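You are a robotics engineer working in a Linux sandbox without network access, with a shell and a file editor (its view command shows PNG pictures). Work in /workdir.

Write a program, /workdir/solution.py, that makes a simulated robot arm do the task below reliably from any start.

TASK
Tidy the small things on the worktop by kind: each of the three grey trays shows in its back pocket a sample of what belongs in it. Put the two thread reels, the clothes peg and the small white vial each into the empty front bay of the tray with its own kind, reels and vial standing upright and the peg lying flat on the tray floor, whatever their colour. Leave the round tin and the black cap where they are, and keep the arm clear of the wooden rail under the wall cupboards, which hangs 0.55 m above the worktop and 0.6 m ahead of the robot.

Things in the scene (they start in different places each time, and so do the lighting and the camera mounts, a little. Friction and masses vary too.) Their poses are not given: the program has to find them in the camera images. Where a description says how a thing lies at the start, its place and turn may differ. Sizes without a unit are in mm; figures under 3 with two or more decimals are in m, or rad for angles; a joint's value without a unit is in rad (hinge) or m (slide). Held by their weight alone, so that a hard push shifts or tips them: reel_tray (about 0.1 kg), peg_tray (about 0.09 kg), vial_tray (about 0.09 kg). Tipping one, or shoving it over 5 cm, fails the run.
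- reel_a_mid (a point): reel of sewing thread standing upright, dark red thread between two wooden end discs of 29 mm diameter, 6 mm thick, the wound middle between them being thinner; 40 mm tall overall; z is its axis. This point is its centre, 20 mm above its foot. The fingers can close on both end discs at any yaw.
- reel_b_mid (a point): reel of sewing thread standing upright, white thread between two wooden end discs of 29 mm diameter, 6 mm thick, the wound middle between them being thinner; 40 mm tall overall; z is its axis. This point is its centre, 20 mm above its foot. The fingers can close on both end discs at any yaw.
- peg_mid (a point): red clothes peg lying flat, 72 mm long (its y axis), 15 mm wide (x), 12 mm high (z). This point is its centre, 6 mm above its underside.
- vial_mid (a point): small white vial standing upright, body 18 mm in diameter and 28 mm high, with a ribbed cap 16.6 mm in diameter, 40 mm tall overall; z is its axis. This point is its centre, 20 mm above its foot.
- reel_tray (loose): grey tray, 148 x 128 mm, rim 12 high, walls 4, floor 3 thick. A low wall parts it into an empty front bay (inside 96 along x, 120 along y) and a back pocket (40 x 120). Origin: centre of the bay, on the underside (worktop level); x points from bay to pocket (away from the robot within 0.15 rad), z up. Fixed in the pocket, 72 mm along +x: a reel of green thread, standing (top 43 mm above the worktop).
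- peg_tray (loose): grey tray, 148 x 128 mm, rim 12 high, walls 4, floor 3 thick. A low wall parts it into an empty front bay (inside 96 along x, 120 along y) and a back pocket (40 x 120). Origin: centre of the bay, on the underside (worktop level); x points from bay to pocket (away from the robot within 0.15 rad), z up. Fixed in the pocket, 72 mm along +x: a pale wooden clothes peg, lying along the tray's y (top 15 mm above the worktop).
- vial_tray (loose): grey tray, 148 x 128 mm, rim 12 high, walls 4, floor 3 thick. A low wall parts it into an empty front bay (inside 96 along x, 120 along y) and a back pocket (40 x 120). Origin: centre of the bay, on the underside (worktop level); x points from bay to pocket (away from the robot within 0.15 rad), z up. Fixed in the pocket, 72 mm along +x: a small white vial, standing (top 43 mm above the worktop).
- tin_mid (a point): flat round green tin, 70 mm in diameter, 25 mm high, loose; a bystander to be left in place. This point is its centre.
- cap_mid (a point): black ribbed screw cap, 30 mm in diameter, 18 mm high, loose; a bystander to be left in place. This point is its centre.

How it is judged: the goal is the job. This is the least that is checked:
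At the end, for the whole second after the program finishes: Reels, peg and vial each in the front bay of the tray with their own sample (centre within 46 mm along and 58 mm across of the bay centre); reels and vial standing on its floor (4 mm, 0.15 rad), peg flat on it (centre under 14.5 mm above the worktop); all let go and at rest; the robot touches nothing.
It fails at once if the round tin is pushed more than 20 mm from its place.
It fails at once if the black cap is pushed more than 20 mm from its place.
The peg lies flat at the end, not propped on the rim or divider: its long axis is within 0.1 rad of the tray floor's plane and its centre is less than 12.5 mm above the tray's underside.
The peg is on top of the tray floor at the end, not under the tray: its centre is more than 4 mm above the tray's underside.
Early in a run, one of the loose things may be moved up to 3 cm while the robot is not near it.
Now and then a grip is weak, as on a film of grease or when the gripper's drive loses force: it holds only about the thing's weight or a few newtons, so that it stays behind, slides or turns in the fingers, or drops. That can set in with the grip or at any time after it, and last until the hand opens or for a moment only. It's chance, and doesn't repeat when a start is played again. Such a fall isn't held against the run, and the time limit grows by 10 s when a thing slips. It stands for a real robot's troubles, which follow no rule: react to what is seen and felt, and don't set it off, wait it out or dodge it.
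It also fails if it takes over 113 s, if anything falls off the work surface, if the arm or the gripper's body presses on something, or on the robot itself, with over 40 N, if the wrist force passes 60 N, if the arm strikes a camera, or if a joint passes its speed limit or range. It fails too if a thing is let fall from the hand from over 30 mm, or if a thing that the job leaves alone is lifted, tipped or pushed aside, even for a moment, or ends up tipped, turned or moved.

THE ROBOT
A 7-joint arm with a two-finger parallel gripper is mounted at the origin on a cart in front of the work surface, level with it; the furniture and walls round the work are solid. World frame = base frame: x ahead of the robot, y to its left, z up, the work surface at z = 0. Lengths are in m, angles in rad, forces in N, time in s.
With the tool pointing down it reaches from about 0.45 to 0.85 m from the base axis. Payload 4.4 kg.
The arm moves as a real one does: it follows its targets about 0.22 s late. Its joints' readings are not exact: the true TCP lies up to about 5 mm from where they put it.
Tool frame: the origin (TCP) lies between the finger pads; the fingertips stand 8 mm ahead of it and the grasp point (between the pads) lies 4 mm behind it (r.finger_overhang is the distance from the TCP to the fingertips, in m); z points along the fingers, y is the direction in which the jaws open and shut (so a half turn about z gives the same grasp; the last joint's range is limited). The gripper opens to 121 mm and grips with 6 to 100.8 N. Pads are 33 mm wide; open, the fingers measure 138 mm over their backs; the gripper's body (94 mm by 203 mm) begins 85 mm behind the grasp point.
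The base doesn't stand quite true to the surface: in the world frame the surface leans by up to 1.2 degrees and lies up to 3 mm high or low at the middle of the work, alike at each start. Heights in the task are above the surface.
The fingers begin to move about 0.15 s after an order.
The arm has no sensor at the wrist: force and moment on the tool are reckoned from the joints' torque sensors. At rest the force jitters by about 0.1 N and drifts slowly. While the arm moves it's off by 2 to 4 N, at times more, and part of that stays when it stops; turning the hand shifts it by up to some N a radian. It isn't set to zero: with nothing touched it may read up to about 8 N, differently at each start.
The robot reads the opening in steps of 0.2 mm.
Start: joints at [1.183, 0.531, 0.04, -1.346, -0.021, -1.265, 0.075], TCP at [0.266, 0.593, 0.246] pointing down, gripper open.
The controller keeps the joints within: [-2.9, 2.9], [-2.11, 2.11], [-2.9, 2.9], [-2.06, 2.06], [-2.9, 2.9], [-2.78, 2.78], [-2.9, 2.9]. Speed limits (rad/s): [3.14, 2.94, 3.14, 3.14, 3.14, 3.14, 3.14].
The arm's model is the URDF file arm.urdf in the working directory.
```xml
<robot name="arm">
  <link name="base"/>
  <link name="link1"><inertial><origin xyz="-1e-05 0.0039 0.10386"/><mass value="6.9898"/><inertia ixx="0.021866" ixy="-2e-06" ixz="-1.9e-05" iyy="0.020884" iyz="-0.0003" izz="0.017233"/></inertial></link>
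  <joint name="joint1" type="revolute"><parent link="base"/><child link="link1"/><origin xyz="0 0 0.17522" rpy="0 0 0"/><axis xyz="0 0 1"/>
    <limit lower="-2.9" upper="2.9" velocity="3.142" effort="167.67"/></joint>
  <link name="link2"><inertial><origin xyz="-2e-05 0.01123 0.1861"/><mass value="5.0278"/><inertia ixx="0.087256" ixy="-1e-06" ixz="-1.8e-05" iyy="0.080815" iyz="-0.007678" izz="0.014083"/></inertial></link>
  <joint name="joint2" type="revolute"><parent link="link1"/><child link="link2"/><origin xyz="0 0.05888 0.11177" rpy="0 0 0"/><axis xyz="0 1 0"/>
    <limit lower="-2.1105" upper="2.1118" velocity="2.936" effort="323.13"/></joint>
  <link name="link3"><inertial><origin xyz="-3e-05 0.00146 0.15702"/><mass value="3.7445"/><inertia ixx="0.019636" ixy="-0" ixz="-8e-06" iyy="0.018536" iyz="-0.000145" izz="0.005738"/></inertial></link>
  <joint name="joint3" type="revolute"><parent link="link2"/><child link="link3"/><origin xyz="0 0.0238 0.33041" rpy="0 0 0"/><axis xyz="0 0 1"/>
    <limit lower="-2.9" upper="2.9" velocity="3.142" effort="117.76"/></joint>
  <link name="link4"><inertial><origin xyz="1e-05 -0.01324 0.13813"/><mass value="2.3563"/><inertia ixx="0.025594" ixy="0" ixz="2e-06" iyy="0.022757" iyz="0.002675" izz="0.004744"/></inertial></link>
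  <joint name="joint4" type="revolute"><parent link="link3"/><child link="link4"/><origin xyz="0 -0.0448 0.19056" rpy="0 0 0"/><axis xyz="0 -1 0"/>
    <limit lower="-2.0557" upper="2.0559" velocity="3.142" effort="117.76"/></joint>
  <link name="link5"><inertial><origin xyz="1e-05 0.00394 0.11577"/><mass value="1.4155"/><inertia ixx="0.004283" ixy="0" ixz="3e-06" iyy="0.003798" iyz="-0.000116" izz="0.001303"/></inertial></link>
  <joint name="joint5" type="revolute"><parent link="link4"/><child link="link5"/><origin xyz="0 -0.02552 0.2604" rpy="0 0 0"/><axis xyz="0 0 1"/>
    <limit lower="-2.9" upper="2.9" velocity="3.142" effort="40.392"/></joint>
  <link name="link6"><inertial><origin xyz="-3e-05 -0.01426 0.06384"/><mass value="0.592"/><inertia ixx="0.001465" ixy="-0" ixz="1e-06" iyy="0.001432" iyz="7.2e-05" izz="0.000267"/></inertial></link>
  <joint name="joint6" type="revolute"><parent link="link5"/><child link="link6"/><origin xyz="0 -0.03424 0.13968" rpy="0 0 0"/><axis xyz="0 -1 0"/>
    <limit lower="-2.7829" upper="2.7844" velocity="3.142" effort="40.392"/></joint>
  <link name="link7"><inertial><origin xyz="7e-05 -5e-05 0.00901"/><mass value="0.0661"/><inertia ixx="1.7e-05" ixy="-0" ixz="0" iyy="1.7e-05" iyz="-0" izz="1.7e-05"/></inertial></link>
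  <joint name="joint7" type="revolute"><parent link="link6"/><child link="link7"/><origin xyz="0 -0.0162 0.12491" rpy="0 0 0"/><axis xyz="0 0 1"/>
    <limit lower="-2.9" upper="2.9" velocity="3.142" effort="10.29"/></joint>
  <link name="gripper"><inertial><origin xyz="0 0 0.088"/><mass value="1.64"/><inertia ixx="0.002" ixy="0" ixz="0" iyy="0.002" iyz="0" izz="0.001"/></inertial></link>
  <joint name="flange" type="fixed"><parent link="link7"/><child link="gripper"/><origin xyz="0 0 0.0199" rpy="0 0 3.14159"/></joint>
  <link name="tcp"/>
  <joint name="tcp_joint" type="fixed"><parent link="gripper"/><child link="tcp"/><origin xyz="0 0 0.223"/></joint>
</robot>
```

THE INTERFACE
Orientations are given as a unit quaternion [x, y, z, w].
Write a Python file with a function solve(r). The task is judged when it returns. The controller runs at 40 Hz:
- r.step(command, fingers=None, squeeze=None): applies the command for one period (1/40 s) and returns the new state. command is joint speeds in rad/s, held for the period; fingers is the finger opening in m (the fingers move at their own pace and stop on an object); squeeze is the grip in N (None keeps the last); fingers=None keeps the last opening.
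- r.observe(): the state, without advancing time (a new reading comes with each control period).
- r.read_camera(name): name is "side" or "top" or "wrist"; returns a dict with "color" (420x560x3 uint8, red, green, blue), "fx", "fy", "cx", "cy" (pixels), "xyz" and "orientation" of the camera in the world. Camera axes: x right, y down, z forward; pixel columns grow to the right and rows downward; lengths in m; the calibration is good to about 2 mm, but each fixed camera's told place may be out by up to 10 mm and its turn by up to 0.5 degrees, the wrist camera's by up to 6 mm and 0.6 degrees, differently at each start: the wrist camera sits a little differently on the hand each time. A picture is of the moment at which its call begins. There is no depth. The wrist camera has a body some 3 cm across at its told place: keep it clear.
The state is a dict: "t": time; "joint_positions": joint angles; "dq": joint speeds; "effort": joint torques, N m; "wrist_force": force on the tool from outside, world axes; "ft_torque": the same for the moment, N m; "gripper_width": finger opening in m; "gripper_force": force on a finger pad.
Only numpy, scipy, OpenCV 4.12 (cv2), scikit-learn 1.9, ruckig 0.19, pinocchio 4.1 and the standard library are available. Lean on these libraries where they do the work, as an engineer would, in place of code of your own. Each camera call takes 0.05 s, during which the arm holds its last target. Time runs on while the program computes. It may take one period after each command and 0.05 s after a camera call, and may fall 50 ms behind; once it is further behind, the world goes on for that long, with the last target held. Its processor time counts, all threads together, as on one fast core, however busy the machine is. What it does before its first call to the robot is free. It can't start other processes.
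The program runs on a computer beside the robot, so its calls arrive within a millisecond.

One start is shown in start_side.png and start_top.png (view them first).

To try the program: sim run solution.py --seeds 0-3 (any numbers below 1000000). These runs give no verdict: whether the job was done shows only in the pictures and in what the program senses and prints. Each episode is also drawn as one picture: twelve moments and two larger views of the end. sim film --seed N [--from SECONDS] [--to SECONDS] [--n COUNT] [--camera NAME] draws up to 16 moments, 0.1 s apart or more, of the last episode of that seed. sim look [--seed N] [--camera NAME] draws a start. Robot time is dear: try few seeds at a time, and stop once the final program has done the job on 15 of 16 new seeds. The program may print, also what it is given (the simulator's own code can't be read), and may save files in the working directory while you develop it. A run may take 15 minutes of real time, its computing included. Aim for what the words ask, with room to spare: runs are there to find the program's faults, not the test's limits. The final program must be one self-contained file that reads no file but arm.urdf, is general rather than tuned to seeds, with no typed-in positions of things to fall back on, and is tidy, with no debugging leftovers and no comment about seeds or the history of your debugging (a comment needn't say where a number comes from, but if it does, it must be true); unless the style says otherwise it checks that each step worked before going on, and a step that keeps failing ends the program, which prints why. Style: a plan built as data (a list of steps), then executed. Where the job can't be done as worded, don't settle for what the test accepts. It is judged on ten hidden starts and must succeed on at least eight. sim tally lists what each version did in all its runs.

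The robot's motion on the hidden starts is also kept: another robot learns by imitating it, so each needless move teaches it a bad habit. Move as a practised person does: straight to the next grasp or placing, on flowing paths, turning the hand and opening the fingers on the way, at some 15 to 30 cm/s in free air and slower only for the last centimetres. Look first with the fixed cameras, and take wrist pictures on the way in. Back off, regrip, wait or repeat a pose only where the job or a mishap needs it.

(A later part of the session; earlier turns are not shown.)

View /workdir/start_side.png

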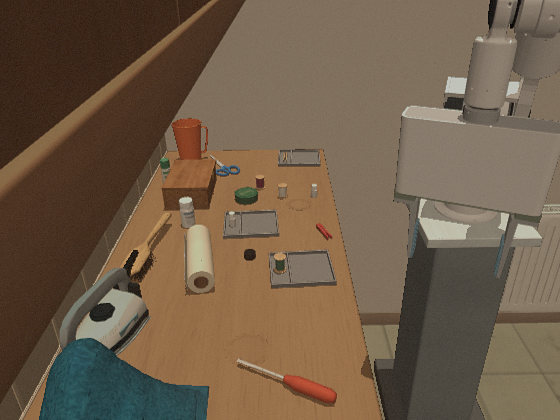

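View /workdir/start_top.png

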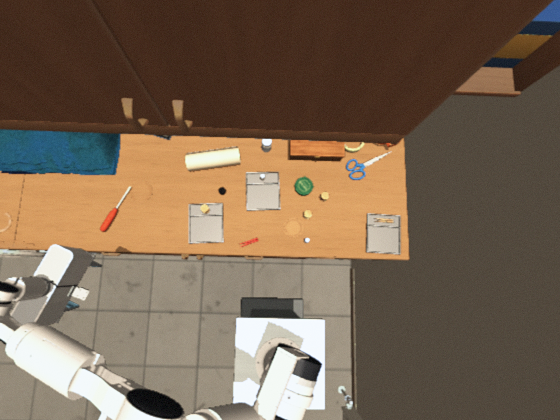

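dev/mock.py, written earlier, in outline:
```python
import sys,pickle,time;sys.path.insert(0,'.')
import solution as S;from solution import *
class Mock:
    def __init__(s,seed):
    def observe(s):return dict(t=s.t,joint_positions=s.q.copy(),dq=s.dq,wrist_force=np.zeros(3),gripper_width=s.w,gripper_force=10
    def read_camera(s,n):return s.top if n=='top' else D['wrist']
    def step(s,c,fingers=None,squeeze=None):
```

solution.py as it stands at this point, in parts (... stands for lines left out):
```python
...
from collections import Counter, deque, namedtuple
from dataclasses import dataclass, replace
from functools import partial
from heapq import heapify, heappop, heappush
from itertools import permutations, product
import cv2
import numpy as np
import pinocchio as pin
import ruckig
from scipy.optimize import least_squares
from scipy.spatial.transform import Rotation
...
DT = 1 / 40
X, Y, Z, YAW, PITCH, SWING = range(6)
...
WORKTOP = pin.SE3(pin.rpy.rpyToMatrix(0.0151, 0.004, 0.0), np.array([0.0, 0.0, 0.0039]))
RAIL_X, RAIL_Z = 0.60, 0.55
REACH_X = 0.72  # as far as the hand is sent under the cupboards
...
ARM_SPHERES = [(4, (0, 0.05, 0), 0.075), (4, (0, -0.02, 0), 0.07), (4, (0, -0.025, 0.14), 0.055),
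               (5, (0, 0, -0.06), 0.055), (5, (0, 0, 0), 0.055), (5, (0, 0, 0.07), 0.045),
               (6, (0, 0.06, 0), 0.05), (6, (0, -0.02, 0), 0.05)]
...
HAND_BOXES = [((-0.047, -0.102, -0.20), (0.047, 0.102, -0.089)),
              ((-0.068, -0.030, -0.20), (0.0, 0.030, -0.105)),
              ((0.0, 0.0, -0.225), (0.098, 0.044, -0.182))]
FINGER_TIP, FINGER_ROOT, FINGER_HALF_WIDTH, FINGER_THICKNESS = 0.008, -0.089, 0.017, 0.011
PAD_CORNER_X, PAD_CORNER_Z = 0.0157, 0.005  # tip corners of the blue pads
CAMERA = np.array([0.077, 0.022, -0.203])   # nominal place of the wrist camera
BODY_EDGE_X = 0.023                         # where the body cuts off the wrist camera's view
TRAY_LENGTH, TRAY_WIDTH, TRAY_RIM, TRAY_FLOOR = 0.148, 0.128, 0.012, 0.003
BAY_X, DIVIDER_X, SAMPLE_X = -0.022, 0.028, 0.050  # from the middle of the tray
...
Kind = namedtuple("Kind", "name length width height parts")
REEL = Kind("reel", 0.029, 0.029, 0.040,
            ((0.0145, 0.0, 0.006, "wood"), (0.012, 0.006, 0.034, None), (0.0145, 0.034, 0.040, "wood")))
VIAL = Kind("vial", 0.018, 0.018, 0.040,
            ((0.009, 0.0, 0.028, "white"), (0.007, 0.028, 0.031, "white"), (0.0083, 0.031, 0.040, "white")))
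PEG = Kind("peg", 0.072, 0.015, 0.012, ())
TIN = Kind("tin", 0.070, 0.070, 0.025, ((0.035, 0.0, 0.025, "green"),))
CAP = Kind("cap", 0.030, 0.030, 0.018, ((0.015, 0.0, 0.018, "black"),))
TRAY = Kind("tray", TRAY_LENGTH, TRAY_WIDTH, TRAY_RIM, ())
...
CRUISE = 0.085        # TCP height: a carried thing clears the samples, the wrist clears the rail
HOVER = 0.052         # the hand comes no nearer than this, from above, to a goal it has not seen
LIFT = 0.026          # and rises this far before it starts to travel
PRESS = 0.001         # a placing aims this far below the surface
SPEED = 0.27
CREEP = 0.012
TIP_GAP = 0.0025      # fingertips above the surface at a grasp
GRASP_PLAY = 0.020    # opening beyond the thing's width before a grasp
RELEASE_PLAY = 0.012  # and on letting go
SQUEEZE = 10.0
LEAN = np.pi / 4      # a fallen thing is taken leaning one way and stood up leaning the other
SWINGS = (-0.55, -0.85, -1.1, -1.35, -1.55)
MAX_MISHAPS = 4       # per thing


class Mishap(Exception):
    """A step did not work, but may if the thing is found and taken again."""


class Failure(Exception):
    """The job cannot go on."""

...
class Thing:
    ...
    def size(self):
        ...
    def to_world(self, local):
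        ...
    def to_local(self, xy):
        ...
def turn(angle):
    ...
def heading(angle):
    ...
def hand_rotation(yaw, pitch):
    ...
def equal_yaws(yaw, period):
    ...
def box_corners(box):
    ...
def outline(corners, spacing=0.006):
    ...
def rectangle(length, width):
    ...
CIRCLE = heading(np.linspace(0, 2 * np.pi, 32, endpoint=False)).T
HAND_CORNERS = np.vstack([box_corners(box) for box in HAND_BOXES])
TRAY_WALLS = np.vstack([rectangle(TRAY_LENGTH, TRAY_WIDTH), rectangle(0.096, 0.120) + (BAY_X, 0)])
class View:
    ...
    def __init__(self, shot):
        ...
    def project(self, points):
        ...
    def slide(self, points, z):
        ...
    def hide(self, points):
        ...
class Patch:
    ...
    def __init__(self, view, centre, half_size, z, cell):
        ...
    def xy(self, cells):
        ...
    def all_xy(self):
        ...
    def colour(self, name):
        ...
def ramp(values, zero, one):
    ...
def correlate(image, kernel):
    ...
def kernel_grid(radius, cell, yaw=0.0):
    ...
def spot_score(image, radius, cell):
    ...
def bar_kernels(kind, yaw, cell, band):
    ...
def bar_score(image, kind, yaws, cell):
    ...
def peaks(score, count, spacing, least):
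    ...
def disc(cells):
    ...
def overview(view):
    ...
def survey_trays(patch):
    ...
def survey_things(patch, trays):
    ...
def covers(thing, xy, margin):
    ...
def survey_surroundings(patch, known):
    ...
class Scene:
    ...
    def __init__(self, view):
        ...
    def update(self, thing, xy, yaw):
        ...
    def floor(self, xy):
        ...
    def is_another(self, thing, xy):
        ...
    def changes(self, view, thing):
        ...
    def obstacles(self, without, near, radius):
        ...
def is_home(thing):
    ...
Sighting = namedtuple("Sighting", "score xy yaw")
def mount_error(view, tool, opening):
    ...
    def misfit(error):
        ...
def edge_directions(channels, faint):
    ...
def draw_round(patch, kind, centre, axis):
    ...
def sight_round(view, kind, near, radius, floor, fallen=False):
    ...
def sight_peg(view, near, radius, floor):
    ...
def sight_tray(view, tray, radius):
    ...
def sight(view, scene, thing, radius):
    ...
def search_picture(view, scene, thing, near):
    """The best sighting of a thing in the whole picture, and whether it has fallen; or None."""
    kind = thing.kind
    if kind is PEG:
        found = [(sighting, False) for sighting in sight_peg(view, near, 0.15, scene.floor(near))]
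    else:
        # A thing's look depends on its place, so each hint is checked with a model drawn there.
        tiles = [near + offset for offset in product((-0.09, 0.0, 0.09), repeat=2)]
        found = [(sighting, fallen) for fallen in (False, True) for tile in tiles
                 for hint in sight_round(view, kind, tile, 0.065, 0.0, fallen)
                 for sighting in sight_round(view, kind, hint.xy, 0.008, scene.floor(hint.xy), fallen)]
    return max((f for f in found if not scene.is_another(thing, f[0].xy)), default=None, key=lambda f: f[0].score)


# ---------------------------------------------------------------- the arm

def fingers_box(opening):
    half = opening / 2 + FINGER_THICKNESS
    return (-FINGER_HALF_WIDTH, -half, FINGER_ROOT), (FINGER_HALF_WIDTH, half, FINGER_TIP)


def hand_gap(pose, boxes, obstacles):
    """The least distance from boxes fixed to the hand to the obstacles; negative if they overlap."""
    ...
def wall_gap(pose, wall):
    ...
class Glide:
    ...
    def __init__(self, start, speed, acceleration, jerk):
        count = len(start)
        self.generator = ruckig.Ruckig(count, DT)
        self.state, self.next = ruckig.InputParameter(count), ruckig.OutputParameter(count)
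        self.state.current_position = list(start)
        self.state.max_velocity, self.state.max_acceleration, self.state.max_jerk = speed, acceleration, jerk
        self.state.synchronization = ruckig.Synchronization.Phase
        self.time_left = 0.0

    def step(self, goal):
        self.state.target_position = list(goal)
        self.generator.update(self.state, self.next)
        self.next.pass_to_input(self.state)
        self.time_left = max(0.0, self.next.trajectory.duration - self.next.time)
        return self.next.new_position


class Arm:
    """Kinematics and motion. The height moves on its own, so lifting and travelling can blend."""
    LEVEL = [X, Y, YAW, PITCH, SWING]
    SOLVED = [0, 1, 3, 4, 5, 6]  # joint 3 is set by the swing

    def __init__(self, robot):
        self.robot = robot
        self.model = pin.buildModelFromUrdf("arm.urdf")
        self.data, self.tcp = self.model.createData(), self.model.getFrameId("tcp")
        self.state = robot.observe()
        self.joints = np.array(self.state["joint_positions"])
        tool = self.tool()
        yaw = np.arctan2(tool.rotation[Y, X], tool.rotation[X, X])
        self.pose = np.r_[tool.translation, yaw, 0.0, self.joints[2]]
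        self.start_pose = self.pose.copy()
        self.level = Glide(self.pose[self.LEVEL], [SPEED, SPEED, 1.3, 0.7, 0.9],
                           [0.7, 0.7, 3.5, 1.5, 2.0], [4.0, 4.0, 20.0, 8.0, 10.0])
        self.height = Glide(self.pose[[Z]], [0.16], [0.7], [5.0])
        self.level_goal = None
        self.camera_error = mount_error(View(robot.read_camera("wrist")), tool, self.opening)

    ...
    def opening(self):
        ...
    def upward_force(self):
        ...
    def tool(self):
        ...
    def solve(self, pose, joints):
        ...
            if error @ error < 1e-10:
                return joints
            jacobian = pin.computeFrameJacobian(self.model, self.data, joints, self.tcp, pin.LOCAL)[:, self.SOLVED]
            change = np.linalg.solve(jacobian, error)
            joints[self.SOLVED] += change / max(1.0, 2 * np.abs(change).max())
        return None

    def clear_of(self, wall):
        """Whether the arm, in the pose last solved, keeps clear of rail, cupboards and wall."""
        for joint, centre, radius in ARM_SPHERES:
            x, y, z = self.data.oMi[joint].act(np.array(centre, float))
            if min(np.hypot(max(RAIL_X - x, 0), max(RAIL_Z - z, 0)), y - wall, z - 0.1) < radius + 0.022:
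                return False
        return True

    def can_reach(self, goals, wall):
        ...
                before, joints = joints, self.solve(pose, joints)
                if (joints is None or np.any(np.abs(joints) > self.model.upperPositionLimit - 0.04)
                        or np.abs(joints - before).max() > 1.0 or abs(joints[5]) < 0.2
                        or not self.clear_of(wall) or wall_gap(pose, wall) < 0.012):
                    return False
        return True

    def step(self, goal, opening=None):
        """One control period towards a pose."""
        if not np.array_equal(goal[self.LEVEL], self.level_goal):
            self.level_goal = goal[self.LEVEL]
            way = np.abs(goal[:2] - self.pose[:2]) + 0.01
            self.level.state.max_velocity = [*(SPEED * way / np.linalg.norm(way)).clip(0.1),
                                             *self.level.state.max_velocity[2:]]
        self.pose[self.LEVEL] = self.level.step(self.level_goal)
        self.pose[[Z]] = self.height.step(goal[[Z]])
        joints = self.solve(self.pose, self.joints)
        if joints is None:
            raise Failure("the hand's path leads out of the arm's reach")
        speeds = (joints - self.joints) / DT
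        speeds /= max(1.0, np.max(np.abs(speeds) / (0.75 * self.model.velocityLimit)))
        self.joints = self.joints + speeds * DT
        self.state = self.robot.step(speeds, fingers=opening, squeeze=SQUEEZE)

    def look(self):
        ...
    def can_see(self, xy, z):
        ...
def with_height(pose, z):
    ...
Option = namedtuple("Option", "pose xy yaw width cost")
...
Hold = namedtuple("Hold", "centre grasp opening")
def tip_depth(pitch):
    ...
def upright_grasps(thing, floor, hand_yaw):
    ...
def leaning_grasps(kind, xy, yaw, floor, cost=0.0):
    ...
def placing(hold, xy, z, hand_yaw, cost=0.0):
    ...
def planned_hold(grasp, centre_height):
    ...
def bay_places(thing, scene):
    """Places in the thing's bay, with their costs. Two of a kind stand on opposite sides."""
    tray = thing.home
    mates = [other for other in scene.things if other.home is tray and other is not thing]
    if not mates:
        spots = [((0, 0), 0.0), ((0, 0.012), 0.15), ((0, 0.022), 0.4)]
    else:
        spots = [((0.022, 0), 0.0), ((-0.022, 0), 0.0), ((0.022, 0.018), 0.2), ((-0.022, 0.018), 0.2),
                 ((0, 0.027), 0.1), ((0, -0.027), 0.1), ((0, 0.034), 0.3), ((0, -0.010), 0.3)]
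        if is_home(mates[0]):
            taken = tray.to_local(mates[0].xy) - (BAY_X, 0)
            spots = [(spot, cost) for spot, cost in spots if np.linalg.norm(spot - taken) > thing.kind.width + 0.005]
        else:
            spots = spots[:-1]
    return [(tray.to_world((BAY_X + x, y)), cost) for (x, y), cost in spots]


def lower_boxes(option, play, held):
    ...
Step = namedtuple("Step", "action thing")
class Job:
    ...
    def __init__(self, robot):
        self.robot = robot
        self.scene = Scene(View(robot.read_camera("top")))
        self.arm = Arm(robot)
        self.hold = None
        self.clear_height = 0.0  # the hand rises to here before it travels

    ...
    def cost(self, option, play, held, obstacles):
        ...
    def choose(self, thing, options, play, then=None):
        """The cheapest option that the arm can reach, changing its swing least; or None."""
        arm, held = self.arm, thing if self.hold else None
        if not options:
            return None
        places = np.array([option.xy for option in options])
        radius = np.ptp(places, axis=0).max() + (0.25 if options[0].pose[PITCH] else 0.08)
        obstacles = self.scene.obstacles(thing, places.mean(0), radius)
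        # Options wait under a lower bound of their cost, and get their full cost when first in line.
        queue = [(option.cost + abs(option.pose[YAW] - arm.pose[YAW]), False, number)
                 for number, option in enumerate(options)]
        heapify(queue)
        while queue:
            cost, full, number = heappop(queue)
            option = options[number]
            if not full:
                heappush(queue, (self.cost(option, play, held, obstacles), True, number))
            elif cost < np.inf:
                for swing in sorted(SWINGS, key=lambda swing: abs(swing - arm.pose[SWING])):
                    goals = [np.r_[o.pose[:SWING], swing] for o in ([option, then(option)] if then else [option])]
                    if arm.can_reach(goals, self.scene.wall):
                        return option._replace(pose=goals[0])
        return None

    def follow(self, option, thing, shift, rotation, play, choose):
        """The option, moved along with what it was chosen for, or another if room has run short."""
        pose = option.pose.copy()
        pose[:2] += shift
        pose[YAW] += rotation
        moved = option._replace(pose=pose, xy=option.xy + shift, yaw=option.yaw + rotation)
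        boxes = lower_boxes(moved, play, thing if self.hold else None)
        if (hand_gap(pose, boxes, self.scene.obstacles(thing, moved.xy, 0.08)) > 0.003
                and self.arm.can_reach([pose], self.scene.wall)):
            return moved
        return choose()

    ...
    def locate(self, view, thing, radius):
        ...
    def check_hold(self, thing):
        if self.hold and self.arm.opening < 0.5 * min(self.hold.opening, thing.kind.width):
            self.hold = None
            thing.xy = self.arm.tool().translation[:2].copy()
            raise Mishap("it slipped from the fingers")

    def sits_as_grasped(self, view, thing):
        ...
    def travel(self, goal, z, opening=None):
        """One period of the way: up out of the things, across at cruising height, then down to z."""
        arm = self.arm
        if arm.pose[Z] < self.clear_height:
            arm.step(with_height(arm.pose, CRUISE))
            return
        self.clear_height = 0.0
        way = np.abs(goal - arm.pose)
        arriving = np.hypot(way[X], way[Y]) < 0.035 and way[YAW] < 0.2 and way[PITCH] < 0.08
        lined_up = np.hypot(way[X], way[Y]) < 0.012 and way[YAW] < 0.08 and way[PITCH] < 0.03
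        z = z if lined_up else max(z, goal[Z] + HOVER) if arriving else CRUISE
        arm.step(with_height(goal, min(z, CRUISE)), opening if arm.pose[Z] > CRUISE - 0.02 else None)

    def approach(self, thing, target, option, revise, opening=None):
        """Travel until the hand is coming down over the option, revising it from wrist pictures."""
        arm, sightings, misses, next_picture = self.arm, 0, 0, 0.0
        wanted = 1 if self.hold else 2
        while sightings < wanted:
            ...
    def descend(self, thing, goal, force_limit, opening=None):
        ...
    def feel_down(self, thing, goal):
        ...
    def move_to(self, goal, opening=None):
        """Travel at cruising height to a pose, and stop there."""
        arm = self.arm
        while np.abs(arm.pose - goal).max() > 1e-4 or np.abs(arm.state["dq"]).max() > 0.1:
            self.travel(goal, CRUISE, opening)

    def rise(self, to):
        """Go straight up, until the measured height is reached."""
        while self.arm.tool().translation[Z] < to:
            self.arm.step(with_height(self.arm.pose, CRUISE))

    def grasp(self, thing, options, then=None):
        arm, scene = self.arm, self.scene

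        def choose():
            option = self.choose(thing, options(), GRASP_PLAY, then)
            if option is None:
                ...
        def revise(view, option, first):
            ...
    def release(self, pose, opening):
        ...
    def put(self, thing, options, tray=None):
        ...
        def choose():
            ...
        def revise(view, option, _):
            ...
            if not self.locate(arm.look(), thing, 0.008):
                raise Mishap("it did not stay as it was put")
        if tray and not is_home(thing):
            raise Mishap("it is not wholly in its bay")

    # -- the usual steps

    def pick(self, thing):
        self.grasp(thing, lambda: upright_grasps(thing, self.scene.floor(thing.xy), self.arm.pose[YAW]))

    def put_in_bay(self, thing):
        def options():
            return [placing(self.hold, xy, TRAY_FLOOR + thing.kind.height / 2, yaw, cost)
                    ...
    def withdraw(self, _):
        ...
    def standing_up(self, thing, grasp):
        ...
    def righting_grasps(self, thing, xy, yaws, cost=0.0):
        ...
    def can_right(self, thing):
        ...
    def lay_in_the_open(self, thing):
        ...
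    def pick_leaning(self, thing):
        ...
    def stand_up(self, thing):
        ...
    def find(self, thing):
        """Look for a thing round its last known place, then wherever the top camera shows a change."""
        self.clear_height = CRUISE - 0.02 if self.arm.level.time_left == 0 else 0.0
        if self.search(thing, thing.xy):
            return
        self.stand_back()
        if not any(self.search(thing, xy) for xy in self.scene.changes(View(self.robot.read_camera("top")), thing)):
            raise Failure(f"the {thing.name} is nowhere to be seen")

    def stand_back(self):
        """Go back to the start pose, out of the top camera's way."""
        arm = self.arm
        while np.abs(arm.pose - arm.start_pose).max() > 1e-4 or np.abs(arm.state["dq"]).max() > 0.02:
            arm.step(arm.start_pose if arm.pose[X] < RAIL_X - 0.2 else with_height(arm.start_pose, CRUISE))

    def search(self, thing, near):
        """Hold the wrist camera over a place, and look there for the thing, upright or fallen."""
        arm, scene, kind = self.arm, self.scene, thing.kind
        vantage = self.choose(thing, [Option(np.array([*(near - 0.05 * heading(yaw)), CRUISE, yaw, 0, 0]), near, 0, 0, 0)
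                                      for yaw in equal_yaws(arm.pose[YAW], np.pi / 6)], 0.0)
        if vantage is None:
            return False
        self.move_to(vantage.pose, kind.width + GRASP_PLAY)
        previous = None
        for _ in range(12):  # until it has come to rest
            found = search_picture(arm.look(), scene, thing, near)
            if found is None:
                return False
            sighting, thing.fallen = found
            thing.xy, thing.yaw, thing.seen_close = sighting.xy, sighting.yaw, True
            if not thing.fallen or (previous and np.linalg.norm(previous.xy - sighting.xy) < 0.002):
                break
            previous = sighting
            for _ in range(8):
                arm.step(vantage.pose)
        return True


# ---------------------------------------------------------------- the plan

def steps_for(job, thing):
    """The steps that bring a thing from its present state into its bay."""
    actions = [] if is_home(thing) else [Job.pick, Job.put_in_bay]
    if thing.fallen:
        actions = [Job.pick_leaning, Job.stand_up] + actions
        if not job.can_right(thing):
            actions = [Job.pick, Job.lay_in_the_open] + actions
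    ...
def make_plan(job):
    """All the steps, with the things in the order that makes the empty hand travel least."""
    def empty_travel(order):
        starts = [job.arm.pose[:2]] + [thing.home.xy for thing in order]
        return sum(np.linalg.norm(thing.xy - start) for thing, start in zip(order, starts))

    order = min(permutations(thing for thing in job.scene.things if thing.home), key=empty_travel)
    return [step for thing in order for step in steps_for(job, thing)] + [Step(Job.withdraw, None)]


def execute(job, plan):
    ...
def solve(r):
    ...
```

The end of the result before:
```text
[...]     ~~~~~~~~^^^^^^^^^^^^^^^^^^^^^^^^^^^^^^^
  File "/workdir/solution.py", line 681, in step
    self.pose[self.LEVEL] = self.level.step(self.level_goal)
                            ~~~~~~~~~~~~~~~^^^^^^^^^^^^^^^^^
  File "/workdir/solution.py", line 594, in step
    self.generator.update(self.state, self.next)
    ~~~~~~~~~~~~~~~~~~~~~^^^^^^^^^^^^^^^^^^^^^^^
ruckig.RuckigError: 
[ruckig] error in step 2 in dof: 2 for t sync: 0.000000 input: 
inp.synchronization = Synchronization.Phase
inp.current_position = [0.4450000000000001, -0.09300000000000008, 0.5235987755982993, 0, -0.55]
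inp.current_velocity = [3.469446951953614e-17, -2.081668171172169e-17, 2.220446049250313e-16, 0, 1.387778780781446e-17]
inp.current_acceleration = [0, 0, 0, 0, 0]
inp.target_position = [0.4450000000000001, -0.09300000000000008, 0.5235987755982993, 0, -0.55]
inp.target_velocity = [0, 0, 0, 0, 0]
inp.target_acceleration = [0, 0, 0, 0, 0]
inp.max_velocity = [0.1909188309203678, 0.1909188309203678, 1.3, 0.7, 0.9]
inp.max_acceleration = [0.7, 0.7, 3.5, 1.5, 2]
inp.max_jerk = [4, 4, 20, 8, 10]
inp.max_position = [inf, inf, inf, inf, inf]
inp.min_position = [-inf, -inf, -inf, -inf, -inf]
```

```bash
cd /workdir; wc solution.py; grep -c "^class Job" solution.py; python3 - <<'E'
import sys;sys.path.insert(0,'dev')
from mock import *
for s in(11,12,25,69,71,73):
    j=Job(Mock(s));print(s,[(t.name,t.xy.round(3).tolist(),round(float(np.hypot(*t.xy)),3)) for t in j.scene.things if t.home and (np.hypot(*t.xy)<.45 or t.xy[0]>.62)])
a=j.arm
for sw in(-.55,-.85,-1.1,-1.35,-1.55,-1.8):
    o=[]
    for z in(.0105,.085):
        q=np.array([.6,1,sw,-1.8,1,-1,-.8])
        for r in np.arange(.47,.3,-.002):
            q=a.solve(np.array([r,0,z,0,0,sw]),q)
            if q[3]<-2.02:break
        o.append(r)
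    for y in(0,-.2,-.3,.25):
        q=np.array([.6,1,sw,-1.8,1,-1,-.8])
        for x in np.arange(.47,.8,.002):
            q=a.solve(np.array([x,y,.085,0,0,sw]),q)
            if not a.clear_of(-.46):break
        o.append(x)
    print(sw,np.round(o,3))
E
```

```text
 1181  6725 56902 solution.py
1
11 [('vial', [0.393, -0.154], 0.422)]
12 [('peg', [0.649, -0.129], 0.662), ('vial', [0.402, -0.136], 0.424)]
25 [('reel 1', [0.408, -0.169], 0.441)]
69 [('vial', [0.402, -0.125], 0.421)]
71 [('reel 1', [0.634, -0.072], 0.638)]
73 []
-0.55 [0.43  0.418 0.598 0.584 0.576 0.632]
-0.85 [0.406 0.394 0.604 0.572 0.562 0.666]
-1.1 [0.394 0.378 0.614 0.57  0.562 0.688]
-1.35 [0.388 0.368 0.8   0.8   0.8   0.8  ]
-1.55 [0.388 0.366 0.8   0.8   0.8   0.8  ]
-1.8 [0.392 0.37  0.8   0.8   0.8   0.8  ]
```

```bash
cd /workdir; cat > dev/ed.py <<'E'
s=open('/workdir/solution.py').read()
def rep(a,b):
    global s
    assert s.count(a)==1,(s.count(a),a)
    s=s.replace(a,b)
def between(a,b,new):
    global s
    assert s.count(a)==1,(s.count(a),a)
    i=s.index(a);j=s.index(b,i);s=s[:i]+new+s[j:]
def save():open('/workdir/solution.py','w').write(s)
E
python3 - <<'E'
import sys;sys.path.insert(0,'dev')
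from ed import *
between('''        self.state.synchronization = ruckig.Synchronization.Phase
''','''

class Arm''','''
    def step(self, goal):
        state = self.state
        rest = np.r_[goal - state.current_position, state.current_velocity, state.current_acceleration]
        if np.abs(rest).max() < 1e-6:
            state.current_velocity = state.current_acceleration = [0.0] * len(goal)
            return goal
        state.target_position = list(goal)
        try:
            state.synchronization = ruckig.Synchronization.Phase
            self.generator.update(state, self.next)
        except ruckig.RuckigError:  # no common duration was found: let each arrive in its own time
            state.synchronization = ruckig.Synchronization.No
            self.generator.update(state, self.next)
        self.next.pass_to_input(state)
        return self.next.new_position
''')
between('''    def clear_of(self''','''    def step(self, goal, opening''','''    def clearance(self, wall):
        """How far the arm, in the pose last solved, is from the rail, the cupboards and the wall."""
        gaps = []
        for joint, centre, radius in ARM_SPHERES:
            x, y, z = self.data.oMi[joint].act(np.array(centre, float))
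            gaps.append(min(np.hypot(max(RAIL_X - x, 0), max(RAIL_Z - z, 0)), y - wall, z - 0.1) - radius)
        return min(gaps)

    def in_range(self, joints):
        return joints is not None and np.all(np.abs(joints) < self.model.upperPositionLimit - 0.04)

    def choose_swing(self, places, wall):
        """Prefer from now on the least swing that serves all the places, give or take 2 cm."""
        def serves(swing, xy):
            bearing = np.arctan2(xy[Y], xy[X])
            joints = self.solve(np.array([*xy, CRUISE, bearing, 0, swing]),
                                np.array([bearing + 0.6, 1.0, swing, -1.6, 1.0, -1.0, -0.8]))
            return self.in_range(joints) and self.clearance(wall) > ARM_MARGIN

        places = [xy + (dx, 0) for xy in places for dx in (-0.02, 0.02)]
        places.append(np.array([min(xy[X] for xy in places) + 0.01, 0.0]))
        self.swing = max(SWINGS, key=lambda swing: sum(serves(swing, xy) for xy in places))

    def can_reach(self, goals, wall):
        """Whether the arm can travel to each goal in turn, and down to it."""
        start, joints = with_height(self.pose, CRUISE), self.joints
        for goal in goals:
            above = with_height(goal, CRUISE)
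            count = int(np.max(np.abs(above - start) / (0.1, 0.1, 0.1, 0.5, 0.1, 0.25))) + 2
            way = [(pose, 0.6 * ARM_MARGIN) for pose in np.linspace(start, above, count)[1:-1]]
            for pose, margin in way + [(above, ARM_MARGIN), (goal, ARM_MARGIN)]:
                before, joints = joints, self.solve(pose, joints)
                if (not self.in_range(joints) or np.abs(joints - before).max() > 1.0 or abs(joints[5]) < 0.2
                        or self.clearance(wall) < margin or wall_gap(pose, wall) < 0.5 * margin):
                    return False
            start = above
        return True

''')
rep('''        self.start_pose = self.pose.copy()
''','''        self.swing = SWINGS[0]
''')
rep("SWINGS = (-0.55, -0.85, -1.1, -1.35, -1.55)\n","""SWINGS = (-0.55, -0.85, -1.1, -1.35, -1.55)
ARM_MARGIN = 0.022    # between the arm's spheres and the furniture
INNER_REACH = 0.45
ASIDE = (0.42, 0.60)  # from here the arm hides nothing from the top camera
""")
between('''        # Options wait under''','''    def follow(''','''        # Options wait under a lower bound of their cost, and get their full cost when first in line.
        queue = [(option.cost + abs(option.pose[YAW] - arm.pose[YAW]), number, None)
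                 for number, option in enumerate(options)]
        heapify(queue)
        while queue:
            _, number, swing = heappop(queue)
            option = options[number]
            if swing is None:
                cost = self.cost(option, play, held, obstacles)
                for swing in SWINGS if cost < np.inf else ():
                    heappush(queue, (cost + 3 * abs(swing - arm.swing), number, swing))
                continue
            goals = [np.r_[o.pose[:SWING], swing] for o in ([option, then(option)] if then else [option])]
            if arm.can_reach(goals, self.scene.wall):
                return option._replace(pose=goals[0])
        return None

''')
rep('"""The cheapest option that the arm can reach, changing its swing least; or None."""','"""The cheapest option that the arm can reach, with its swing filled in; or None."""')
rep('''        self.clear_height = 0.0
        way =''','''        self.clear_height, arm.swing = 0.0, goal[SWING]
        way =''')
between('''        spots = [((0.022, 0), 0.0)''','''    return [(tray.to_world((BAY_X + x''','''        spots = [(spot, 0.0) for spot in CIRCLE[::2] * (0.022, 0.028)] + [((0.022, 0.02), 0.2), ((-0.022, 0.02), 0.2)]
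        if is_home(mates[0]):
            taken = tray.to_local(mates[0].xy) - (BAY_X, 0)
            spots = [(spot, cost) for spot, cost in spots + [(corner, 1.0) for corner in product((-0.026, 0.026), (-0.036, 0.036))]
                     if np.linalg.norm(spot - taken) > thing.kind.width + 0.008]
''')
rep('''    def pick(self, thing):''','''    def reach_in(self, thing):
        """From the start pose, bear away from the base if the straight way to a thing passes too near."""
        arm = self.arm
        if np.linalg.norm(np.linspace(arm.pose[:2], thing.xy), axis=1).min() < INNER_REACH - 0.01:
            via = np.array([INNER_REACH, 0.3 * arm.pose[Y] + 0.3 * thing.xy[Y], CRUISE, arm.pose[YAW], 0, arm.swing])
            while arm.pose[Y] > max(via[Y] + 0.10, thing.xy[Y] + 0.25):
                self.travel(via, CRUISE, thing.kind.width + GRASP_PLAY)

    def pick(self, thing):''')
rep('''    return [step for thing in order for step in steps_for(job, thing)] + [Step(Job.withdraw, None)]''','''    sorting = [step for thing in order for step in steps_for(job, thing)]
    return [Step(Job.reach_in, order[0]), *sorting, Step(Job.withdraw, None)]''')
rep('''        self.hold = None
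        self.clear_height = 0.0  #''','''        self.arm.choose_swing([thing.xy for thing in self.scene.things if thing.home]
                              + [tray.to_world((BAY_X, 0)) for tray in self.scene.trays], self.scene.wall)
        self.hold = None
        self.clear_height = 0.0  #''')
between('''        self.clear_height = CRUISE - 0.02 if''','''    def search(self''','''        self.clear_height = CRUISE - 0.02
        if self.search(thing, thing.xy):
            return
        if not (self.hover_over(thing, np.array(ASIDE), 0.0)
                and any(self.search(thing, xy) for xy in self.scene.changes(View(self.robot.read_camera("top")), thing))):
            raise Failure(f"the {thing.name} is nowhere to be seen")

    def hover_over(self, thing, xy, ahead):
        """Stop at cruising height with a place so far to the camera's side of the fingers."""
        options = [Option(np.array([*(xy - ahead * heading(yaw)), CRUISE, yaw, 0, 0]), xy, 0, 0, 0)
                   for yaw in equal_yaws(self.arm.pose[YAW], np.pi / 6)]
        option = self.choose(thing, options, 0.0)
        if option:
            self.move_to(option.pose, thing.kind.width + GRASP_PLAY)
        return option is not None

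''')
between('''        arm, scene, kind = self.arm, self.scene, thing.kind
        vantage''','''

# ---------------------------------------------------------------- the plan''','''        arm = self.arm
        found = self.hover_over(thing, near, 0.055) and search_picture(arm.look(), self.scene, thing, near)
        if not found:
            return False
        sighting, thing.fallen = found
        thing.xy, thing.yaw, thing.seen_close = sighting.xy, sighting.yaw, True
        while thing.fallen:  # it may still be rolling
            before = thing.xy
            for _ in range(8):
                arm.step(arm.pose)
            if not self.locate(arm.look(), thing, 0.04):
                return False
            if np.linalg.norm(thing.xy - before) < 0.0015:
                break
        return True
''')
between('''    kind = thing.kind
    if kind is PEG:
        found''','''

# ---------------------------------------------------------------- the arm''','''    kind, found = thing.kind, []
    for offset in sorted(product((0.0, -0.085, 0.085), repeat=2), key=np.linalg.norm):
        if kind is PEG:
            found += [(sighting, False) for sighting in sight_peg(view, near + offset, 0.06, scene.floor(near))]
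        else:  # a thing's look depends on its place, so each hint is checked with a model drawn there
            found += [(sighting, fallen) for fallen in (False, True)
                      for hint in sight_round(view, kind, near + offset, 0.06, 0.0, fallen)[:2]
                      for sighting in sight_round(view, kind, hint.xy, 0.008, scene.floor(hint.xy), fallen)]
        found = sorted((f for f in found if not scene.is_another(thing, f[0].xy)), key=lambda f: -f[0].score)
        if found and found[0][0].score > 0.5:
            break
    return found[0] if found and found[0][0].score > 0.38 else None
''')
save()
E
python3 dev/mock.py 10 90
```

```text
10 t 22.9 dq 1.7 cpu 15 gap 8 wall 31 [1.4 1.4 0.  0.  0.  1.3 1.3 1.3] [-1.35 -1.1  -1.1  -1.1  -1.35 -1.35 -1.35 -1.35]
11 t 25.8 dq 1.2 cpu 8 gap 10 wall 30 [ 1.1  1.1  1.1  1.4 -0.5 -0.3 -0.3 -1.6] [-1.1 -1.1 -1.1 -1.1 -1.1 -1.1 -1.1 -1.1]
12 t 24.6 dq 1.6 cpu 16 gap 0 wall 17 [ 1.1  1.4  1.4  1.4 -0.7 -0.7 -0.7 -0.7] [-1.35 -1.35 -1.35 -1.35 -1.35 -1.35 -1.35 -1.35]
13 t 21.0 dq 1.9 cpu 15 gap 14 wall 68 [2.3 2.3 1.7 1.5 1.5 1.5 1.5 1.5] [-1.35 -1.35 -1.35 -1.1  -1.1  -0.85 -0.55 -0.55]
14 t 21.2 dq 1.2 cpu 10 gap 10 wall 62 [1.  1.  1.  1.6 1.6 1.6 1.6 1.6] [-1.35 -1.35 -1.35 -1.35 -1.35 -1.35 -1.35 -1.35]
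15 t 20.9 dq 1.3 cpu 7 gap 9 wall 200 [1.1 1.4 1.2 1.2 1.2 1.2 1.2 1.2] [-1.35 -1.35 -1.35 -1.35 -1.35 -1.35 -1.35 -1.35]
16 t 21.7 dq 1.2 cpu 14 gap 6 wall 88 [0.4 0.1 1.2 1.2 1.2 1.2 1.2 1.2] [-1.35 -1.35 -1.35 -1.35 -1.35 -1.35 -1.35 -1.35]
17 t 25.6 dq 1.7 cpu 10 gap 10 wall 48 [0.6 1.4 2.1 1.3 1.3 1.3 1.3 1.6] [-1.35 -1.35 -1.35 -1.35 -1.35 -1.35 -1.35 -1.35]
18 t 22.5 dq 1.4 cpu 8 gap 9 wall 32 [ 1.1  1.1  1.1  1.4 -0.7 -0.2 -0.2 -1.7] [-1.35 -1.35 -1.35 -1.35 -1.35 -1.35 -1.35 -1.35]
19 t 23.0 dq 1.7 cpu 7 gap 13 wall 30 [1.9 1.1 1.1 1.4 1.4 1.4 1.4 1.4] [-1.35 -1.35 -1.35 -1.35 -1.35 -1.35 -1.35 -1.35]
20 t 22.3 dq 1.5 cpu 8 gap 12 wall 39 [1.1 1.1 0.2 1.2 1.2 1.5 1.5 1.5] [-0.55 -0.55 -0.55 -0.55 -0.55 -0.55 -0.55 -0.55]
21 t 23.8 dq 1.3 cpu 8 gap 11 wall 47 [ 1.1  1.4  0.1  1.4  1.4  1.4 -0.3 -0.3] [-1.1 -1.1 -1.1 -1.1 -1.1 -1.1 -1.1 -1.1]
22 t 22.2 dq 1.6 cpu 9 gap 9 wall 85 [1.1 1.4 1.4 1.4 1.4 1.4 0.3 0.3] [-0.55 -0.55 -0.55 -0.55 -0.55 -0.55 -0.55 -0.55]
23 t 24.7 dq 1.5 cpu 13 gap 14 wall 36 [1.1 1.4 1.4 1.1 0.3 0.3 0.3 1.4] [-1.35 -1.35 -1.35 -1.35 -1.35 -1.35 -1.35 -1.35]
24 t 22.6 dq 1.2 cpu 10 gap 9 wall 89 [-0.9 -0.9 -0.9 -0.9 -0.9 -1.4 -1.4 -1.4] [-1.35 -1.35 -1.35 -1.35 -1.35 -1.35 -1.35 -1.35]
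25 t 20.4 dq 1.0 cpu 17 gap -0 wall 12 [1.1 1.4 1.4 1.4 1.9 1.9 1.9 1.9] [-0.85 -0.85 -0.85 -0.85 -0.55 -0.55 -0.55 -0.55]
26 t 22.9 dq 1.0 cpu 10 gap 10 wall 103 [0.7 0.7 0.7 1.5 1.5 1.5 1.2 1.2] [-1.35 -1.35 -1.35 -1.35 -1.35 -1.35 -1.35 -1.35]
27 t 22.9 dq 1.2 cpu 8 gap 9 wall 85 [1.1 1.1 1.1 1.4 1.  1.  1.  1.3] [-1.35 -1.35 -1.35 -1.35 -1.35 -1.35 -1.35 -1.35]
28 t 20.5 dq 1.3 cpu 8 gap 8 wall 87 [ 0.9  0.9  0.9  1.4 -0.9 -0.9 -0.9 -1.7] [-1.1 -1.1 -1.1 -1.1 -1.1 -1.1 -1.1 -1.1]
29 t 22.3 dq 1.1 cpu 7 gap 12 wall 54 [1.1 1.4 1.2 1.2 1.2 1.2 1.2 1.5] [-1.35 -1.35 -1.35 -1.35 -1.35 -1.35 -1.35 -1.35]
30 t 23.1 dq 1.2 cpu 8 gap 9 wall 112 [1.1 1.4 1.1 1.4 1.4 1.4 0.  0. ] [-1.35 -1.35 -1.35 -1.35 -1.1  -1.1  -1.1  -1.1 ]
31 t 23.8 dq 1.6 cpu 13 gap 6 wall 14 [ 1.1  1.4 -0.3 -0.3 -0.3  1.5  1.5  1.5] [-1.35 -1.1  -1.1  -1.1  -1.1  -1.1  -1.35 -1.35]
32 t 21.3 dq 1.2 cpu 7 gap 12 wall 63 [ 1.1  1.4 -0.9 -0.9 -0.9 -0.9 -0.9 -1.7] [-1.1 -1.1 -1.1 -1.1 -1.1 -1.1 -1.1 -1.1]
33 t 22.3 dq 1.1 cpu 8 gap 9 wall 30 [ 0.2  0.2  0.2 -0.1 -0.1 -0.1 -0.1 -0.1] [-1.1 -1.1 -1.1 -1.1 -1.1 -1.1 -1.1 -1.1]
34 t 25.1 dq 1.2 cpu 9 gap 9 wall 109 [1.1 1.1 1.1 1.7 1.  1.  0.8 1.6] [-1.35 -1.35 -1.35 -1.35 -1.35 -1.35 -1.35 -1.35]
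35 t 21.5 dq 1.5 cpu 15 gap 1 wall 13 [1.1 1.1 1.1 1.4 1.4 1.7 0.3 0.3] [-1.1  -1.1  -1.1  -1.1  -1.1  -0.55 -0.55 -0.55]
36 t 23.5 dq 1.1 cpu 7 gap 10 wall 38 [ 0.4  1.1  1.1  1.4  1.4  1.4 -0.5 -0.5] [-1.1 -1.1 -1.1 -1.1 -1.1 -1.1 -1.1 -1.1]
37 t 21.4 dq 0.9 cpu 9 gap 11 wall 53 [0.9 0.9 2.1 2.1 2.1 1.6 1.6 1.6] [-0.55 -0.55 -0.55 -0.55 -0.55 -0.55 -0.55 -0.55]
38 t 22.1 dq 1.0 cpu 10 gap 10 wall 95 [0.7 0.7 0.7 1.5 1.5 1.5 1.5 1.5] [-0.85 -0.85 -0.85 -0.85 -0.85 -0.85 -0.85 -0.85]
39 t 20.7 dq 1.1 cpu 7 gap 10 wall 97 [1.1 1.4 1.4 1.1 1.1 1.4 1.  1. ] [-1.35 -1.35 -1.35 -1.35 -1.35 -1.35 -1.35 -1.35]
40 t 20.8 dq 1.2 cpu 6 gap 13 wall 173 [1.1 1.4 1.4 1.4 1.4 1.1 0.9 0.9] [-1.35 -1.35 -1.35 -1.35 -1.35 -1.35 -1.35 -1.35]
41 t 22.0 dq 1.2 cpu 24 gap 1 wall 16 [1.1 1.4 1.4 1.7 1.7 1.7 1.6 1.6] [-1.1  -0.85 -0.85 -0.55 -0.55 -0.55 -1.1  -1.1 ]
42 t 24.6 dq 1.1 cpu 6 gap 15 wall 100 [1.6 1.6 1.6 1.6 1.6 1.6 1.6 1.6] [-0.55 -0.55 -0.55 -0.55 -0.55 -0.55 -0.55 -0.55]
43 t 21.3 dq 1.4 cpu 9 gap 14 wall 35 [1.1 1.7 1.7 1.7 1.7 1.4 0.9 0.9] [-1.35 -1.35 -1.35 -1.35 -1.35 -1.35 -1.35 -1.35]
44 t 21.4 dq 1.3 cpu 8 gap 11 wall 39 [1.1 1.7 1.7 1.4 1.4 1.7 1.4 1.4] [-1.1 -1.1 -1.1 -1.1 -1.1 -1.1 -1.1 -1.1]
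45 t 22.6 dq 1.2 cpu 17 gap 6 wall 27 [ 0.7  0.7  1.   0.2 -0.1  0.2  0.2  0.2] [-1.35 -1.35 -1.35 -1.35 -1.35 -1.35 -1.35 -1.35]
46 t 23.4 dq 1.7 cpu 7 gap 12 wall 76 [2.1 1.8 1.6 1.6 1.6 1.3 1.3 1.6] [-1.35 -1.35 -1.35 -1.35 -1.35 -1.35 -1.35 -1.35]
47 t 22.3 dq 1.2 cpu 7 gap 13 wall 40 [1.1 1.4 0.7 1.2 1.2 1.5 1.5 1.5] [-1.35 -1.35 -1.35 -1.35 -1.35 -1.35 -1.35 -1.35]
48 t 26.2 dq 0.8 cpu 10 gap 14 wall 42 [1.1 1.7 1.9 1.7 1.7 1.7 1.7 1.7] [-0.55 -0.55 -0.55 -0.55 -0.55 -0.55 -0.55 -0.55]
49 t 22.0 dq 0.8 cpu 9 gap 7 wall 40 [ 0.1  0.1  0.1  0.1  0.1  0.1 -0.3 -0.3] [-0.55 -0.55 -0.55 -0.55 -0.55 -0.55 -0.55 -0.55]
50 t 20.6 dq 1.5 cpu 10 gap 7 wall 108 [0.9 0.9 0.9 1.7 1.7 1.7 1.7 1.7] [-0.85 -0.85 -0.85 -0.85 -0.85 -0.85 -0.85 -0.85]
51 t 20.8 dq 1.2 cpu 8 gap 9 wall 96 [ 1.1  1.1  0.2  0.2 -0.3 -0.1 -0.1 -0.1] [-1.35 -1.35 -1.35 -1.35 -1.35 -1.35 -1.35 -1.35]
52 t 23.2 dq 1.7 cpu 7 gap 12 wall 107 [2.3 1.7 1.7 1.5 1.5 1.5 1.5 1.5] [-0.55 -0.55 -0.55 -0.55 -0.55 -0.55 -0.55 -0.55]
53 t 25.1 dq 1.0 cpu 8 gap 11 wall 31 [1.4 1.4 1.4 1.7 0.3 1.4 1.4 1.7] [-0.55 -0.55 -0.55 -0.55 -0.55 -0.55 -0.55 -0.55]
54 t 21.8 dq 1.7 cpu 8 gap 10 wall 67 [1.1 1.4 1.4 1.4 1.4 1.4 0.2 0.2] [-0.85 -0.85 -0.85 -0.85 -0.85 -0.85 -0.85 -0.85]
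55 t 22.0 dq 1.4 cpu 7 gap 9 wall 75 [1.1 1.4 1.4 1.4 1.4 1.4 0.7 0.7] [-1.35 -1.35 -1.35 -1.35 -1.35 -1.35 -1.35 -1.35]
56 t 19.4 dq 1.0 cpu 8 gap 9 wall 83 [-0.2 -0.2 -0.2  0.1  0.1  0.1  0.1  0.1] [-1.35 -1.35 -1.35 -1.35 -1.35 -1.35 -1.35 -1.35]
57 t 20.8 dq 1.2 cpu 7 gap 10 wall 47 [ 1.1  1.4 -0.9 -0.9 -0.9 -0.9 -0.9 -1.7] [-1.35 -1.35 -1.35 -1.35 -1.35 -1.35 -1.35 -1.35]
58 t 23.4 dq 2.0 cpu 8 gap 14 wall 41 [2.3 2.  1.5 1.2 1.2 1.5 1.5 1.5] [-1.35 -1.35 -1.35 -1.35 -1.35 -1.35 -1.35 -1.35]
59 t 20.7 dq 1.2 cpu 8 gap 9 wall 39 [1.7 1.7 1.7 1.7 2.  1.7 1.7 1.7] [-0.55 -0.55 -0.55 -0.55 -0.55 -0.55 -0.55 -0.55]
60 t 20.7 dq 1.1 cpu 9 gap 10 wall 34 [0.6 0.6 0.6 0.1 0.1 0.1 0.2 0.2] [-0.55 -0.55 -0.55 -0.55 -0.55 -0.55 -0.55 -0.55]
61 t 20.6 dq 1.0 cpu 11 gap 8 wall 123 [0.5 0.5 0.5 0.  0.  0.  0.  0. ] [-1.35 -1.35 -1.35 -1.35 -1.35 -1.35 -1.35 -1.35]
62 t 21.2 dq 1.7 cpu 7 gap 12 wall 30 [1.1 1.4 1.4 1.4 1.4 1.4 0.7 0.7] [-0.85 -0.85 -0.85 -0.85 -0.85 -0.85 -0.85 -0.85]
63 t 24.3 dq 1.3 cpu 8 gap 10 wall 64 [1.1 1.1 1.1 1.4 1.4 1.4 1.  1. ] [-1.35 -1.35 -1.35 -1.35 -1.35 -1.35 -1.35 -1.35]
64 t 22.7 dq 1.3 cpu 15 gap 8 wall 39 [1.1 1.4 1.2 1.2 1.2 1.5 1.5 1.5] [-1.35 -1.1  -1.1  -1.1  -1.1  -1.1  -1.35 -1.35]
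65 t 22.9 dq 1.3 cpu 11 gap 9 wall 78 [ 0.6  1.4  1.4  1.4  1.4  1.4 -0.2 -0.2] [-1.35 -1.35 -1.35 -1.35 -1.35 -1.35 -1.35 -1.35]
66 t 21.6 dq 1.5 cpu 7 gap 8 wall 31 [1.1 1.4 1.4 1.7 1.4 1.1 0.2 0.2] [-1.35 -1.35 -1.35 -1.35 -1.35 -1.35 -1.35 -1.35]
67 t 22.4 dq 1.6 cpu 7 gap 12 wall 31 [ 1.1  1.4 -0.3 -0.1 -0.1 -1.7 -1.7 -1.7] [-0.55 -0.55 -0.55 -0.55 -0.55 -0.55 -0.55 -0.55]
68 t 20.1 dq 0.8 cpu 8 gap 9 wall 54 [1.1 1.1 1.1 1.4 1.4 1.4 1.4 1.4] [-0.55 -0.55 -0.55 -0.55 -0.55 -0.55 -0.55 -0.55]
69 t 23.8 dq 1.1 cpu 10 gap 9 wall 60 [1.1 1.1 1.1 1.7 0.2 0.2 0.2 1.5] [-1.1 -1.1 -1.1 -1.1 -1.1 -1.1 -1.1 -1.1]
70 t 22.5 dq 1.7 cpu 7 gap 9 wall 34 [ 1.7  1.7  1.1  1.1  0.   0.   0.  -1.3] [-1.35 -1.35 -1.35 -1.35 -1.35 -1.35 -1.35 -1.35]
71 t 22.5 dq 1.1 cpu 8 gap 13 wall 153 [1.6 1.3 1.3 1.6 1.6 1.6 1.6 1.6] [-1.35 -1.35 -1.35 -1.35 -1.35 -1.35 -1.35 -1.35]
72 t 21.5 dq 1.0 cpu 7 gap 10 wall 33 [1.1 1.4 0.  0.  0.  0.  0.  1.3] [-0.85 -0.85 -0.85 -0.85 -0.85 -0.85 -0.85 -0.85]
73 t 21.8 dq 1.6 cpu 15 gap 9 wall 30 [1.1 0.1 0.1 0.1 0.1 0.1 1.  1. ] [-1.35 -1.35 -1.35 -1.35 -1.35 -1.35 -1.35 -1.35]
74 t 20.7 dq 1.0 cpu 7 gap 13 wall 193 [1.1 1.1 1.6 1.6 1.6 1.6 1.6 1.6] [-0.85 -0.85 -0.85 -0.85 -0.85 -0.85 -0.85 -0.85]
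75 t 22.1 dq 1.4 cpu 11 gap 8 wall 87 [0.9 1.4 0.5 0.5 0.5 1.6 1.3 1.3] [-1.35 -1.35 -1.35 -1.35 -1.35 -1.1  -1.1  -1.1 ]
76 t 20.4 dq 1.0 cpu 10 gap 7 wall 77 [ 0.2  0.2  0.2  0.2  0.2 -0.1 -0.1 -0.1] [-1.35 -1.35 -1.35 -1.35 -1.35 -1.35 -1.35 -1.35]
77 t 23.4 dq 1.2 cpu 11 gap 8 wall 32 [0.5 0.5 0.5 0.  0.  0.  0.  0. ] [-1.35 -1.35 -1.35 -1.35 -1.35 -1.35 -1.35 -1.35]
78 t 22.5 dq 1.1 cpu 8 gap 14 wall 35 [1.1 1.7 1.7 1.7 0.9 1.1 1.1 1.1] [-0.55 -0.55 -0.55 -0.55 -0.55 -0.55 -0.55 -0.55]
79 t 21.4 dq 1.5 cpu 7 gap 15 wall 35 [ 1.1  1.4  1.4  1.4  1.4  1.4 -0.2 -0.2] [-0.85 -0.85 -0.85 -0.85 -0.85 -0.85 -0.85 -0.85]
80 t 21.4 dq 1.0 cpu 8 gap 8 wall 65 [1.1 1.4 1.2 1.2 1.2 1.5 1.5 1.5] [-0.85 -0.85 -0.85 -0.85 -0.85 -0.85 -0.85 -0.85]
81 t 23.2 dq 1.5 cpu 19 gap 0 wall 13 [ 1.1  1.4  1.4  1.7 -0.9 -0.9 -1.4 -1.4] [-1.35 -1.1  -1.1  -0.55 -0.55 -0.55 -0.55 -0.55]
82 t 21.5 dq 1.1 cpu 10 gap 8 wall 80 [0.9 1.7 1.6 1.6 1.6 1.3 1.3 1.6] [-1.35 -1.35 -1.1  -1.1  -1.1  -1.1  -1.35 -1.35]
83 t 21.6 dq 1.3 cpu 7 gap 12 wall 32 [ 1.1  1.4  1.4  1.4 -0.5  1.3  1.3  1.3] [-1.35 -1.35 -1.35 -1.35 -1.35 -1.35 -1.35 -1.35]
84 t 22.6 dq 1.6 cpu 19 gap 7 wall 12 [ 1.1  1.1  1.1  1.4  1.1  1.7 -0.2 -0.2] [-1.35 -1.35 -1.35 -1.1  -1.1  -0.55 -0.55 -0.55]
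85 t 22.1 dq 1.2 cpu 8 gap 9 wall 32 [1.1 1.4 1.4 1.4 0.9 0.9 0.9 1.4] [-1.1 -1.1 -1.1 -1.1 -1.1 -1.1 -1.1 -1.1]
86 t 22.2 dq 1.4 cpu 7 gap 12 wall 160 [ 1.1  1.1  1.1  1.4  1.4  1.4 -1.  -1. ] [-1.35 -1.35 -1.35 -1.35 -1.35 -1.35 -1.35 -1.35]
87 t 22.6 dq 1.4 cpu 7 gap 10 wall 136 [1.6 1.6 1.6 1.6 1.3 1.3 1.3 1.6] [-1.35 -1.35 -1.35 -1.35 -1.35 -1.35 -1.35 -1.35]
88 t 21.4 dq 1.2 cpu 8 gap 8 wall 84 [1.1 1.1 1.1 1.4 1.4 1.7 0.2 0.2] [-1.35 -1.35 -1.35 -1.35 -1.35 -1.35 -1.35 -1.35]
89 t 21.8 dq 1.4 cpu 14 gap 10 wall 18 [1.6 1.6 1.3 1.3 1.3 1.6 1.6 1.6] [-1.35 -1.35 -1.35 -1.35 -1.35 -1.1  -1.1  -1.1 ]
```

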